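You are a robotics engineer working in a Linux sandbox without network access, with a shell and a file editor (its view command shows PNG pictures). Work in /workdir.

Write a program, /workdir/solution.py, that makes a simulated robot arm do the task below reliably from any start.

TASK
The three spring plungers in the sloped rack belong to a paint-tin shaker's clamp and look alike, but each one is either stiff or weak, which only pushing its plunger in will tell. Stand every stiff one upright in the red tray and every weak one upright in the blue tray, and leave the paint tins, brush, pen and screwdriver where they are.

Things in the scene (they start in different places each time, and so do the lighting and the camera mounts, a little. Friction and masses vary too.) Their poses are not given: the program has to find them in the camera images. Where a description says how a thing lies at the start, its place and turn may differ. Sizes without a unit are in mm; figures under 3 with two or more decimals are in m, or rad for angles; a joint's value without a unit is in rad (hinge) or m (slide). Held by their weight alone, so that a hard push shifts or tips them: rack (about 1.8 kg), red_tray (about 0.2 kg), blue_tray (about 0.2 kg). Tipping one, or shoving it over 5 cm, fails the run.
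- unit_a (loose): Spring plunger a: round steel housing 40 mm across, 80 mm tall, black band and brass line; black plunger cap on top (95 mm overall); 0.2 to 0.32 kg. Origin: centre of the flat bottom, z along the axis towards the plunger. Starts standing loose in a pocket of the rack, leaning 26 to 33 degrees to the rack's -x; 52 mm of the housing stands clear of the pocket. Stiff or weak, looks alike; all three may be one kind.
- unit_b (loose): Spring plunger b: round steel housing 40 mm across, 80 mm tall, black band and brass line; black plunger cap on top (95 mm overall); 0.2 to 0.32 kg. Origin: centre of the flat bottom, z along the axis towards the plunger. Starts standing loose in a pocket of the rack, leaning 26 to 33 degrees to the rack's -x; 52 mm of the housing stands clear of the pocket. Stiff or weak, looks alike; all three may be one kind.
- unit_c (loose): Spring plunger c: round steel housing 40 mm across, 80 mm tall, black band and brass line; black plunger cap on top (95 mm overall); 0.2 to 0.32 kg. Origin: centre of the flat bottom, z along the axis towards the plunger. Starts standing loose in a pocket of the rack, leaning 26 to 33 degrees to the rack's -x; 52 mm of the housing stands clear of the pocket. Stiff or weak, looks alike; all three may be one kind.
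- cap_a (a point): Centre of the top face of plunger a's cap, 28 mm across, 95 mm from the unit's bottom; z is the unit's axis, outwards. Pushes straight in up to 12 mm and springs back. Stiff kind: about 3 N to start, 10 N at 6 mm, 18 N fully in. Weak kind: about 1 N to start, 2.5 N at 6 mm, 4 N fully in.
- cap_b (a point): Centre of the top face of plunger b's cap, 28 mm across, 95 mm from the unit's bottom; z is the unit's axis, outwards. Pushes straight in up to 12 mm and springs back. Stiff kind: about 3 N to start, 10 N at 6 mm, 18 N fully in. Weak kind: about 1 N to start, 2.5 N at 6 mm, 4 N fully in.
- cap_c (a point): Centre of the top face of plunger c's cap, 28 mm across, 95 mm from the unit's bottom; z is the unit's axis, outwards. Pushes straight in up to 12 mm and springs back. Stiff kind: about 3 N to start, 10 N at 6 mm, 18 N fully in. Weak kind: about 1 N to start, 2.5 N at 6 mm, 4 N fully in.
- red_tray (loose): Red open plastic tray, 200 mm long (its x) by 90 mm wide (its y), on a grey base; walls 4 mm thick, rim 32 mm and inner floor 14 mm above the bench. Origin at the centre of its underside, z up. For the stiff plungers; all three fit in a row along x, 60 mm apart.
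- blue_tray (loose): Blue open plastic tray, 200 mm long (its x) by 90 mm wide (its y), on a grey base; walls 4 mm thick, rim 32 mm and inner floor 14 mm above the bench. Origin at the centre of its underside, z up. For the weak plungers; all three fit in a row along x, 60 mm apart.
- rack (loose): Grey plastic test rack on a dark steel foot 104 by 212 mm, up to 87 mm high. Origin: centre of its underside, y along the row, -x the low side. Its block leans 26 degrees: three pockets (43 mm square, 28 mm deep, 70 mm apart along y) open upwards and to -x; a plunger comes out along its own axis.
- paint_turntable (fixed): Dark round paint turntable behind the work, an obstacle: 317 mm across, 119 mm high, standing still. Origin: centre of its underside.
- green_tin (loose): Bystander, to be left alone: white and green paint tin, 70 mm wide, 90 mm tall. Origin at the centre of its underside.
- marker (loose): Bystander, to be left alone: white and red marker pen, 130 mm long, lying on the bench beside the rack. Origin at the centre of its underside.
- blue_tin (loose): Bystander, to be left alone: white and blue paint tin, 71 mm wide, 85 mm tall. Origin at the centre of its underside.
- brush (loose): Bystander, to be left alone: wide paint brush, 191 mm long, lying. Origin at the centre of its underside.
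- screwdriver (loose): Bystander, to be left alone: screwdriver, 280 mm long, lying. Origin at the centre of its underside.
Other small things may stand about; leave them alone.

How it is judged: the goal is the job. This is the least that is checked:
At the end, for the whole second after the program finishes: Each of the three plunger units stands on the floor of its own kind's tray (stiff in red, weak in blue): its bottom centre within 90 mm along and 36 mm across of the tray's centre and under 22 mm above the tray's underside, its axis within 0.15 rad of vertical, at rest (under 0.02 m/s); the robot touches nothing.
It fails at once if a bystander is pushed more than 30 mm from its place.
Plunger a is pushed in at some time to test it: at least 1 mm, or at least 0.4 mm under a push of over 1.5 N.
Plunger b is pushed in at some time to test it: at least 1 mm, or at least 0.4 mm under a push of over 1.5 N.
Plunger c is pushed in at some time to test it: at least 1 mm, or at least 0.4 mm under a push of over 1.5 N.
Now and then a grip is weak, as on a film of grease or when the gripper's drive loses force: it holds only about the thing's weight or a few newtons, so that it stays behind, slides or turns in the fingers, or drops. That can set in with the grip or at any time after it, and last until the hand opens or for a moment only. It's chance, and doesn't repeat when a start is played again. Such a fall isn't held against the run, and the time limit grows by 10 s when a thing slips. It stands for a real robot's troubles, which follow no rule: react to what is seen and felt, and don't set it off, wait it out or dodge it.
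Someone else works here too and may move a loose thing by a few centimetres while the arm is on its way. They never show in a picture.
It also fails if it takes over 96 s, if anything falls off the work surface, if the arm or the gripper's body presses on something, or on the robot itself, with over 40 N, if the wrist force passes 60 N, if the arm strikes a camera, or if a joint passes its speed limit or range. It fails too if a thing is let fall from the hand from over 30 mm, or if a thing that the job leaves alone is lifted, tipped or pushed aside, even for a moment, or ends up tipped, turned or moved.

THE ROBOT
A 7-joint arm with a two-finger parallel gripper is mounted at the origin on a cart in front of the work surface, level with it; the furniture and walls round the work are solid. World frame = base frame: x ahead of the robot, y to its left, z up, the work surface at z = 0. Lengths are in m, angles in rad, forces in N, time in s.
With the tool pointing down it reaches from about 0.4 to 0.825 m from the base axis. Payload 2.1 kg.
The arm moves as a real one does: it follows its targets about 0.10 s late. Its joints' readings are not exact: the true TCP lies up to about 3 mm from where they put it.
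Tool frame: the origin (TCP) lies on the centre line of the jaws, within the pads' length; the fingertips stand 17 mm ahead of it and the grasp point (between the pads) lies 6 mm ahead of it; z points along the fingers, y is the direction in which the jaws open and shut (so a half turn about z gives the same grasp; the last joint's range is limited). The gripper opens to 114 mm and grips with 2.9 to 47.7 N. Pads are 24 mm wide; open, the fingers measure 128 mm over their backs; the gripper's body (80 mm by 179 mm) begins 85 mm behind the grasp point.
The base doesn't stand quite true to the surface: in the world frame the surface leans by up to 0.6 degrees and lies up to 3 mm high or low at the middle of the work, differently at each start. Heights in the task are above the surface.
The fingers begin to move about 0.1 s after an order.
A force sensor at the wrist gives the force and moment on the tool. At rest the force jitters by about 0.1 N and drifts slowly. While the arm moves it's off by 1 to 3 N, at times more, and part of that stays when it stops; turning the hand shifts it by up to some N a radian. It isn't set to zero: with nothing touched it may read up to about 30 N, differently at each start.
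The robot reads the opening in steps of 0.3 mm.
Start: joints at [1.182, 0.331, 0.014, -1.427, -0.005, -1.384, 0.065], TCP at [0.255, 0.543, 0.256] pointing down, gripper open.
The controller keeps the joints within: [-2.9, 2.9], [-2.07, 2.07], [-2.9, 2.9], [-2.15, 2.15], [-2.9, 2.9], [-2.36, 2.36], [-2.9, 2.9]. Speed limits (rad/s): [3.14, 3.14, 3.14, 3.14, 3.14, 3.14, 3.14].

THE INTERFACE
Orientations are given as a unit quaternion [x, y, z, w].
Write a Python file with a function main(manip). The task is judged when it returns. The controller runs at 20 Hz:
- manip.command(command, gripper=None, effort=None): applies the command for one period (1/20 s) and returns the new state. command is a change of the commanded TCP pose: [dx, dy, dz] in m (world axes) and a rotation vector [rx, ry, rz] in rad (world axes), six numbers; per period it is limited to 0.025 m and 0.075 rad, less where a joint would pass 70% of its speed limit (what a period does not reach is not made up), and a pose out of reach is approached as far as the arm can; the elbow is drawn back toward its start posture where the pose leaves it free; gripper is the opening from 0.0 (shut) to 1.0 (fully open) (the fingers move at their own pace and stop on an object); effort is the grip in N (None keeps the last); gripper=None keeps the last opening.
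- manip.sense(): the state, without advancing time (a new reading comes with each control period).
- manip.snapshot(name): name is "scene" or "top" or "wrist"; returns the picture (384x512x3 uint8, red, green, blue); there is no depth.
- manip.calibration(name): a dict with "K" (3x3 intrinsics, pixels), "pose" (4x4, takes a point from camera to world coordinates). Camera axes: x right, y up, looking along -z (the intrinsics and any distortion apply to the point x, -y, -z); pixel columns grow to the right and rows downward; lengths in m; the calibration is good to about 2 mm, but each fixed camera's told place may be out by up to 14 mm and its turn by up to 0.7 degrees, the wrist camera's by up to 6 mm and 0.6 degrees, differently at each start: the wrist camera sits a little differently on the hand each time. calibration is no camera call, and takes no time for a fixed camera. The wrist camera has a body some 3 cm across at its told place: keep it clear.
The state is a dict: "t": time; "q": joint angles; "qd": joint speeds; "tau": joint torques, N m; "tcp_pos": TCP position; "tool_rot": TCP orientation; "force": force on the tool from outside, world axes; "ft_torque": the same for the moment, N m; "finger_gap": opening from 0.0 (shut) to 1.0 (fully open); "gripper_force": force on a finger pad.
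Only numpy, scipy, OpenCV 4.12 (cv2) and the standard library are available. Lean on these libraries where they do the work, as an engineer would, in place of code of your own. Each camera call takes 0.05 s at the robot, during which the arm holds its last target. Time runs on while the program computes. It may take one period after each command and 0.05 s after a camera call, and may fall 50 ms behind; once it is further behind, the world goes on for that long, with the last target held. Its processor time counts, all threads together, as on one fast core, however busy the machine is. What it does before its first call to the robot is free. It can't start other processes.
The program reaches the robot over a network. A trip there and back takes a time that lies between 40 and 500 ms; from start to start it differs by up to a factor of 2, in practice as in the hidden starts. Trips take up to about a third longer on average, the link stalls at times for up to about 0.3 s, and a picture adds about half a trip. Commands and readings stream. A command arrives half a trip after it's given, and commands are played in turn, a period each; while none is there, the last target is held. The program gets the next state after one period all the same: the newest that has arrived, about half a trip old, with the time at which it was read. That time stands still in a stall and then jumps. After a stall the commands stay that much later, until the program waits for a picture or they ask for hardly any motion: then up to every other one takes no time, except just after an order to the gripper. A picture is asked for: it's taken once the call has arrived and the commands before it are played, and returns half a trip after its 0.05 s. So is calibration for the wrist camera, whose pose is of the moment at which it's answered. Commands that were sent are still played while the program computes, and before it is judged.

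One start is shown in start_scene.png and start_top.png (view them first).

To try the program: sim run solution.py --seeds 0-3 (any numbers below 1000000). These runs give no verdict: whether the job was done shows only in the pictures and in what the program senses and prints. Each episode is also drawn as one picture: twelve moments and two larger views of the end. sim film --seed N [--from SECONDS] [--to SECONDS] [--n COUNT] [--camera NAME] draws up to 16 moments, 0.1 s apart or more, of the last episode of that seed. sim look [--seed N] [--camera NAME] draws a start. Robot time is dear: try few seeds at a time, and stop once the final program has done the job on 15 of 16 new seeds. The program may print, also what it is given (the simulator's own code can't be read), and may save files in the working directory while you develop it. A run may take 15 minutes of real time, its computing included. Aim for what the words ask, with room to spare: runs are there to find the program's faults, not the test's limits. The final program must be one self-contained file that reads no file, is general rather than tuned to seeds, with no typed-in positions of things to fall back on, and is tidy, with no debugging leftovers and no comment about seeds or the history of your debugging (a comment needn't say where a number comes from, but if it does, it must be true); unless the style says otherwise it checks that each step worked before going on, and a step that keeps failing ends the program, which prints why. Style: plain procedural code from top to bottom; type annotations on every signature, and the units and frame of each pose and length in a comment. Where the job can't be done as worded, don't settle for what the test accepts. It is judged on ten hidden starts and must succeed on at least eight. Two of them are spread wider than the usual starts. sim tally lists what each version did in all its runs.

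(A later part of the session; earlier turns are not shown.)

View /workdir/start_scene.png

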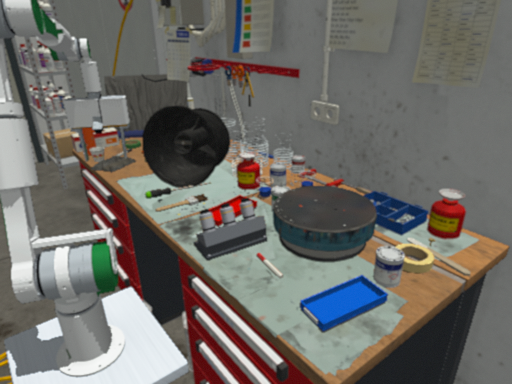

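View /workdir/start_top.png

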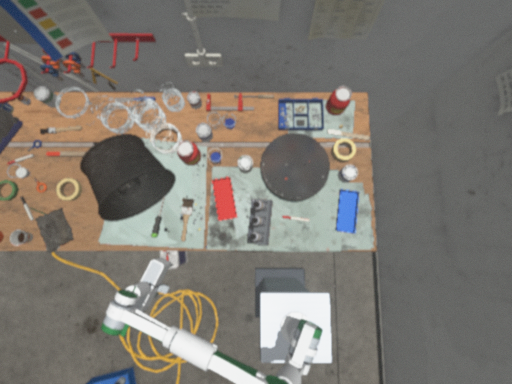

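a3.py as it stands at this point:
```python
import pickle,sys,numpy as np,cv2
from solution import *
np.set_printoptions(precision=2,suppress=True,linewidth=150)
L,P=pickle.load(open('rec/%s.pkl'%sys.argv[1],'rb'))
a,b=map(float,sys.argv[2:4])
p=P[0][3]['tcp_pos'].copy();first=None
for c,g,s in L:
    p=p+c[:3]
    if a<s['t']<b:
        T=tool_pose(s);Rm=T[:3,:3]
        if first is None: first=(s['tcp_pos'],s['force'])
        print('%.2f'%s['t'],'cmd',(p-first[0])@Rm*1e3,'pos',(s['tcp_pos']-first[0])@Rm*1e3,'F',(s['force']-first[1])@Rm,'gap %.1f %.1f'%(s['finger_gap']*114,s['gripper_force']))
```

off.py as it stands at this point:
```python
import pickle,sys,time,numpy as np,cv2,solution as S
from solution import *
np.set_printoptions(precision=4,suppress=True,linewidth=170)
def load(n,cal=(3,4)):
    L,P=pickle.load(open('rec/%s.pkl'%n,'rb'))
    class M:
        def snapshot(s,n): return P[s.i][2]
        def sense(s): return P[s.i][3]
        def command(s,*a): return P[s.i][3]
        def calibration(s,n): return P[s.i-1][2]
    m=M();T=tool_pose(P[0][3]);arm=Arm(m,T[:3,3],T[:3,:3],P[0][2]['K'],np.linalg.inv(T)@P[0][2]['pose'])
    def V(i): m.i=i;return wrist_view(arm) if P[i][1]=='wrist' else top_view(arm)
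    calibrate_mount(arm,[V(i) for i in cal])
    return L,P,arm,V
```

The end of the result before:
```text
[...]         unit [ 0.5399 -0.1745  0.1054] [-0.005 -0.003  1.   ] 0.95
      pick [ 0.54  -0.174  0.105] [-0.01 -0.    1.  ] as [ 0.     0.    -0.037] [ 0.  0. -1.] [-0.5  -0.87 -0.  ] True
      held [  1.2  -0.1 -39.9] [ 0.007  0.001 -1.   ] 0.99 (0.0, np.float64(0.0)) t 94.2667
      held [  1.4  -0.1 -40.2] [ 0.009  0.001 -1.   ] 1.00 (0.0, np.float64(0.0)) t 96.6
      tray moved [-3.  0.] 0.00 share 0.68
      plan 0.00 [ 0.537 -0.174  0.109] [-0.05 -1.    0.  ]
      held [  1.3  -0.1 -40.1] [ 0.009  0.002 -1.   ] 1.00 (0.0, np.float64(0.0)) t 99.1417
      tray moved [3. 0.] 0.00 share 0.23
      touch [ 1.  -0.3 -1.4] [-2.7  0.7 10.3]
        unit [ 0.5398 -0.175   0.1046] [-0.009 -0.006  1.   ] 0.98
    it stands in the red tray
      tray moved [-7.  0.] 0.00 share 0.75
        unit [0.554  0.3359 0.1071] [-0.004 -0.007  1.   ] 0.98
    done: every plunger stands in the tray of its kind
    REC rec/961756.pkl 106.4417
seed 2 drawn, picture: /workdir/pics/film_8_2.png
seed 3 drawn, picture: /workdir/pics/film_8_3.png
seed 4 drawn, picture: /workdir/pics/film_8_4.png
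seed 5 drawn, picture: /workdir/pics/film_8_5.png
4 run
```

```bash
cd /workdir; python3 a3.py 786264 36.6 38.5; python3 - <<'E'
import pickle,numpy as np,cv2
out=[]
for n,ts in (('786264',(15.37,17.5,34.5,36.7)),('848169',(14.63,16.7,33.75,35.9,54.6))):
    L,P=pickle.load(open('rec/%s.pkl'%n,'rb'))
    for t in ts: out.append(min([p for p in P if p[0]=='pic'],key=lambda p:abs(p[3]['t']-t))[2])
cv2.imwrite('m.png',np.vstack([np.hstack(out[i:i+3]) for i in (0,3,6)])[...,::-1])
L,P=pickle.load(open('rec/846339.pkl','rb'))
st=None
for c,g,s in L:
    k='move' if np.abs(c).max()>1e-7 else 'hold'
    if s['t']>45: break
    if k!=st: print(k,'%.2f'%s['t'],end=' | ');st=k
print([round(p[3]['t'],2) for p in P])
E
```

View /workdir/m.png

```text
36.81 cmd [-2.64 -0.79  0.91] pos [0. 0. 0.] F [0. 0. 0.] gap 38.8 42.0
36.84 cmd [-3.95 -0.83  0.78] pos [ 0.03  0.01 -0.16] F [ 0.14 -0.14  0.23] gap 38.8 42.0
36.91 cmd [-6.57 -0.91  0.53] pos [ 0.09  0.03 -0.44] F [0.3  0.06 0.21] gap 38.8 42.0
36.96 cmd [-10.17  -1.02   0.17] pos [ 0.08  0.04 -0.6 ] F [ 0.38 -0.09  0.17] gap 38.8 42.0
37.00 cmd [-14.1   -1.14  -0.24] pos [-0.08  0.13 -0.71] F [0.43 0.2  0.74] gap 38.8 42.0
37.06 cmd [-17.7   -1.25  -0.69] pos [-0.65  0.53 -0.99] F [1.95 0.09 1.94] gap 38.8 42.0
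37.11 cmd [-20.31  -1.35  -0.93] pos [-3.82 -0.02 -1.56] F [0.45 0.63 1.5 ] gap 38.8 42.0
37.17 cmd [-21.62  -1.4   -1.02] pos [-8.49 -0.9  -1.88] F [0.01 0.12 0.65] gap 38.8 42.0
37.21 cmd [-21.95  -1.41  -1.01] pos [-11.96  -1.36  -2.21] F [ 0.42 -0.66  0.78] gap 38.8 42.0
37.24 cmd [-21.95  -1.41  -0.97] pos [-14.82  -1.72  -2.49] F [-0.97 -0.63  0.7 ] gap 38.8 42.0
37.27 cmd [-21.96  -1.41  -0.93] pos [-16.84  -1.96  -2.63] F [-2.34 -0.97 -0.16] gap 38.8 42.0
37.27 cmd [-21.96  -1.41  -0.93] pos [-16.84  -1.96  -2.63] F [-2.34 -0.97 -0.16] gap 38.8 42.0
37.27 cmd [-21.96  -1.41  -0.93] pos [-16.84  -1.96  -2.63] F [-2.34 -0.97 -0.16] gap 38.8 42.0
37.27 cmd [-21.96  -1.41  -0.93] pos [-16.84  -1.96  -2.63] F [-2.34 -0.97 -0.16] gap 38.8 42.0
37.51 cmd [-21.96  -1.34  -1.01] pos [-20.11   0.18  -3.19] F [0.25 0.16 0.16] gap 38.8 42.0
37.56 cmd [-21.96  -1.35  -1.02] pos [-19.92  -0.02  -3.18] F [ 0.22 -0.28  0.38] gap 38.8 42.0
37.61 cmd [-21.96  -1.36  -0.74] pos [-19.77  -0.14  -3.15] F [-0.12 -0.13  0.52] gap 38.8 42.0
37.66 cmd [-21.97  -1.37   0.25] pos [-19.58  -0.25  -3.08] F [ 0.24 -0.43  0.28] gap 38.8 42.0
37.71 cmd [-21.98  -1.38   1.98] pos [-19.59  -0.41  -2.97] F [ 0.36 -0.05  0.71] gap 38.8 42.0
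37.76 cmd [-22.    -1.38   3.98] pos [-19.61  -0.5   -2.92] F [ 0.25 -0.23  0.55] gap 38.8 42.0
37.81 cmd [-22.02  -1.38   5.98] pos [-19.55  -0.52  -2.93] F [ 0.22 -0.03  0.48] gap 38.8 42.0
37.87 cmd [-22.04  -1.38   7.98] pos [-19.5   -0.54  -2.94] F [0.22 0.1  0.67] gap 38.8 42.0
37.91 cmd [-22.06  -1.38   9.97] pos [-19.45  -0.54  -2.88] F [-0.19  0.23  0.61] gap 38.8 42.0
37.96 cmd [-22.09  -1.38  11.96] pos [-19.35  -0.5   -2.56] F [ 0.19 -0.21  0.52] gap 38.8 42.0
37.99 cmd [-22.11  -1.38  13.95] pos [-19.29  -0.5   -2.24] F [-0.05  0.2   0.47] gap 38.8 42.0
38.06 cmd [-22.16  -1.39  15.91] pos [-19.09  -0.44  -1.28] F [-0.07  0.11 -0.17] gap 38.8 42.0
38.11 cmd [-22.21  -1.4   17.89] pos [-18.93  -0.32   0.04] F [-0.05  0.51 -0.6 ] gap 38.8 42.0
38.16 cmd [-22.23  -1.4   19.61] pos [-18.99  -0.35   2.01] F [-0.39  0.01  0.05] gap 38.8 42.0
38.20 cmd [-22.23  -1.39  20.62] pos [-19.13  -0.43   3.89] F [ 0.06  0.13 -0.  ] gap 38.8 42.0
38.26 cmd [-22.24  -1.29  20.9 ] pos [-18.81  -0.24   5.49] F [ -0.36  -1.42 -10.24] gap 38.8 42.0
38.29 cmd [-22.06  -1.26   6.92] pos [-18.53  -0.24   5.74] F [ -1.36  -1.67 -14.88] gap 38.8 42.0
38.35 cmd [-22.05  -1.31   6.93] pos [-18.    -0.38   6.17] F [ -2.76  -2.54 -20.82] gap 38.8 42.0
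38.42 cmd [-22.1   -1.29   6.78] pos [-15.57  -0.05   7.3 ] F [  0.24  -2.59 -21.86] gap 38.8 42.0
38.47 cmd [-22.13  -1.32   6.7 ] pos [-13.92  -0.05   8.2 ] F [  0.37  -2.99 -22.65] gap 38.8 42.0
hold 0.54 | move 0.88 | hold 2.73 | move 4.04 | hold 4.94 | move 5.28 | hold 5.89 | move 6.19 | hold 7.54 | move 7.93 | hold 8.44 | move 9.47 | hold 10.93 | move 11.63 | hold 12.12 | move 12.53 | hold 14.43 | move 14.93 | hold 16.73 | move 17.37 | hold 19.07 | move 19.71 | hold 20.47 | move 20.81 | hold 22.06 | move 22.45 | hold 23.05 | move 23.35 | hold 24.75 | move 25.15 | hold 25.65 | move 26.69 | hold 28.13 | move 28.79 | hold 29.28 | move 29.64 | hold 32.09 | move 33.33 | hold 34.92 | move 35.35 | hold 37.25 | move 37.95 | hold 38.70 | move 39.11 | hold 41.04 | move 42.22 | hold 42.81 | move 43.92 | [0.03, 0.03, 0.16, 0.82, 3.83, 5.24, 9.43, 12.47, 14.8, 17.27, 20.75, 22.4, 26.64, 29.59, 33.21, 35.23, 39.0, 42.17, 47.21, 50.15, 53.8, 56.12, 60.56, 61.79, 65.17]
```

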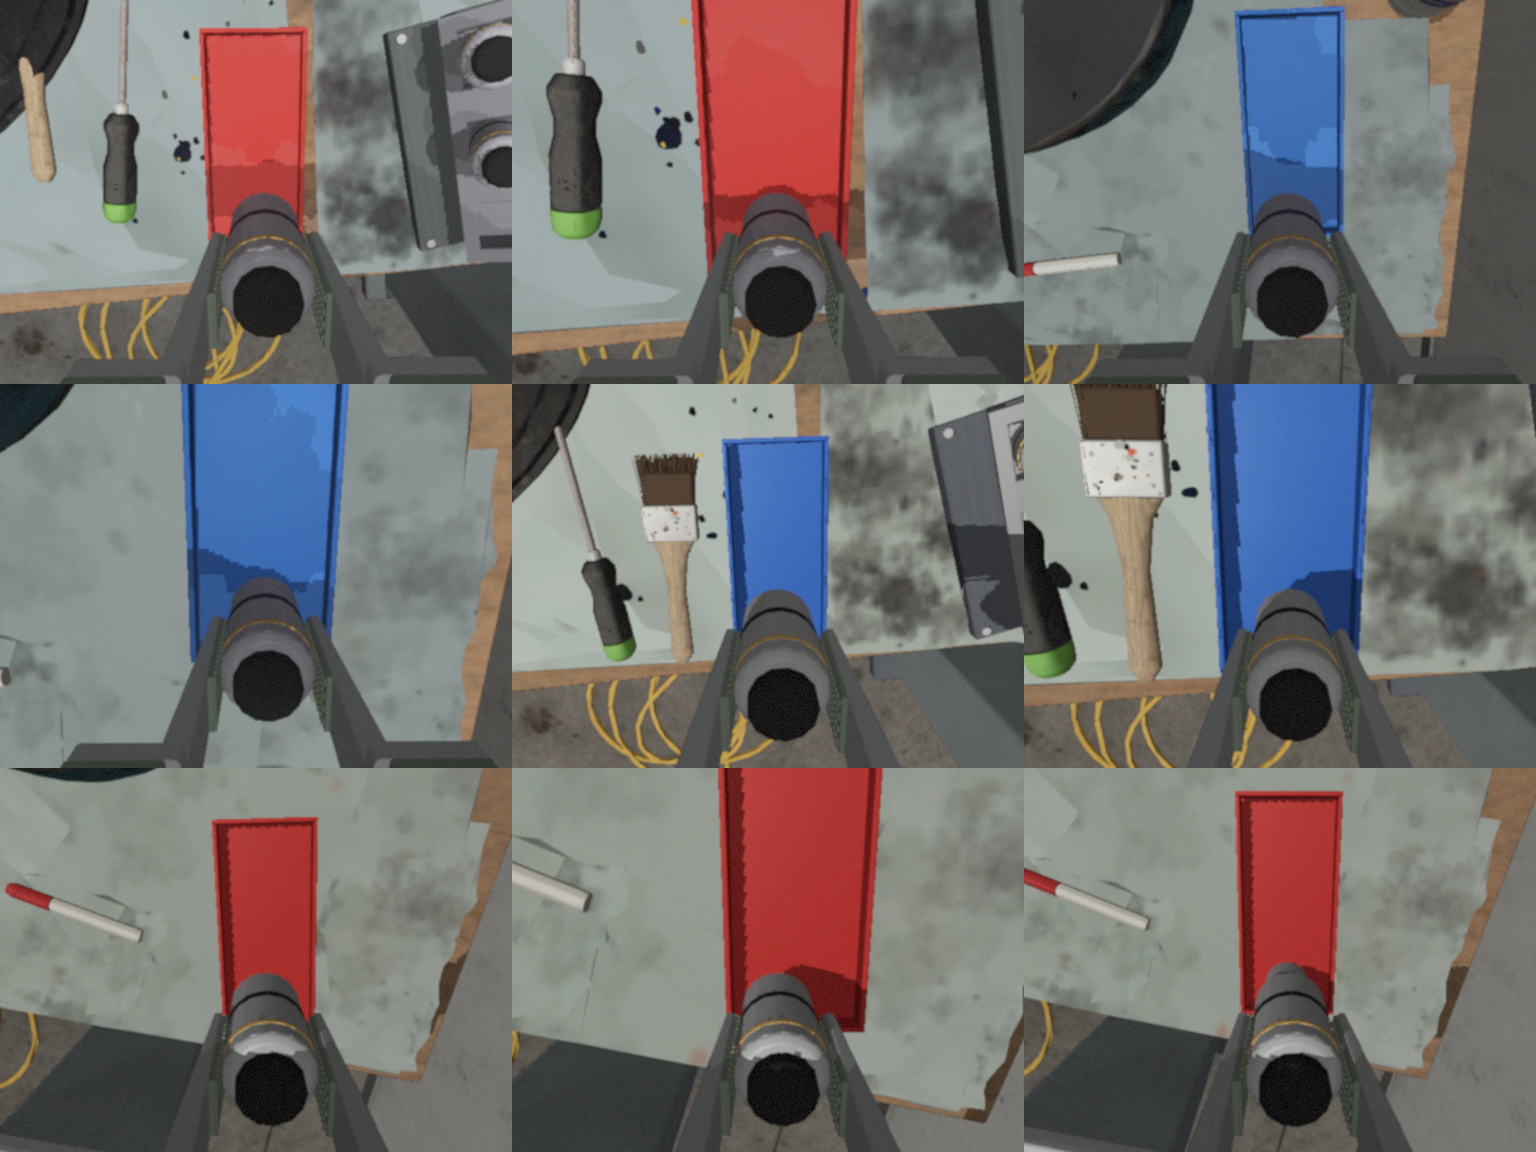

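```bash
cd /workdir; cat > t5.py <<'E'
from off import *
L,P,arm,V=load(786264)
idx=[i for i,p in enumerate(P) if p[0]=='pic' and min(abs(p[3]['t']-t) for t in (34.5,36.7))<.2]
out=[]
for i in idx:
    arm.manip.i=i;v,h=look_at_hand(arm,grip(0,.012));tr=Tray('blue',np.array([.576,-.218,0]),.05)
    grid=plane_grid(at_height(tr.centre,.03),(.18,.16),.001);refit_tray(v,tr)
    r=rectified(v,v.rgb*(.4+.6*v.clear[...,None]),grid).astype('u1')
    for c,col in ((tr.centre,(255,0,0)),(np.array([.576,-.218,0]),(0,255,0))):
        sq=c+np.array([[-1,-1],[-1,1],[1,1],[1,-1]])*TRAY_SIZE/2@frame(UP,heading(tr.yaw))[:,:2].T
        cv2.polylines(r,[((sq-grid[0,0])[:,[1,0]]*1000).astype('i4')],True,col)
    out.append(r[::-1,::-1,::-1])
cv2.imwrite('m.png',cv2.resize(np.hstack(out),None,fx=2,fy=2))
E
python3 t5.py
```

View /workdir/m.png

```text
wrist camera shift [-2.1 -0.9 -4.5] mm, contrast 0.050
  held [  0.5  -0.3 -38.7] [ 0.008  0.    -1.   ] 1.00 (0.0, np.float64(0.0)) t 34.5083
  tray moved [0. 3.] 0.00 share 0.83
  held [  0.3  -0.3 -38.4] [ 0.007 -0.002 -1.   ] 1.00 (0.0, np.float64(0.0)) t 36.6917
  tray moved [15.  3.] 0.00 share 0.61
```

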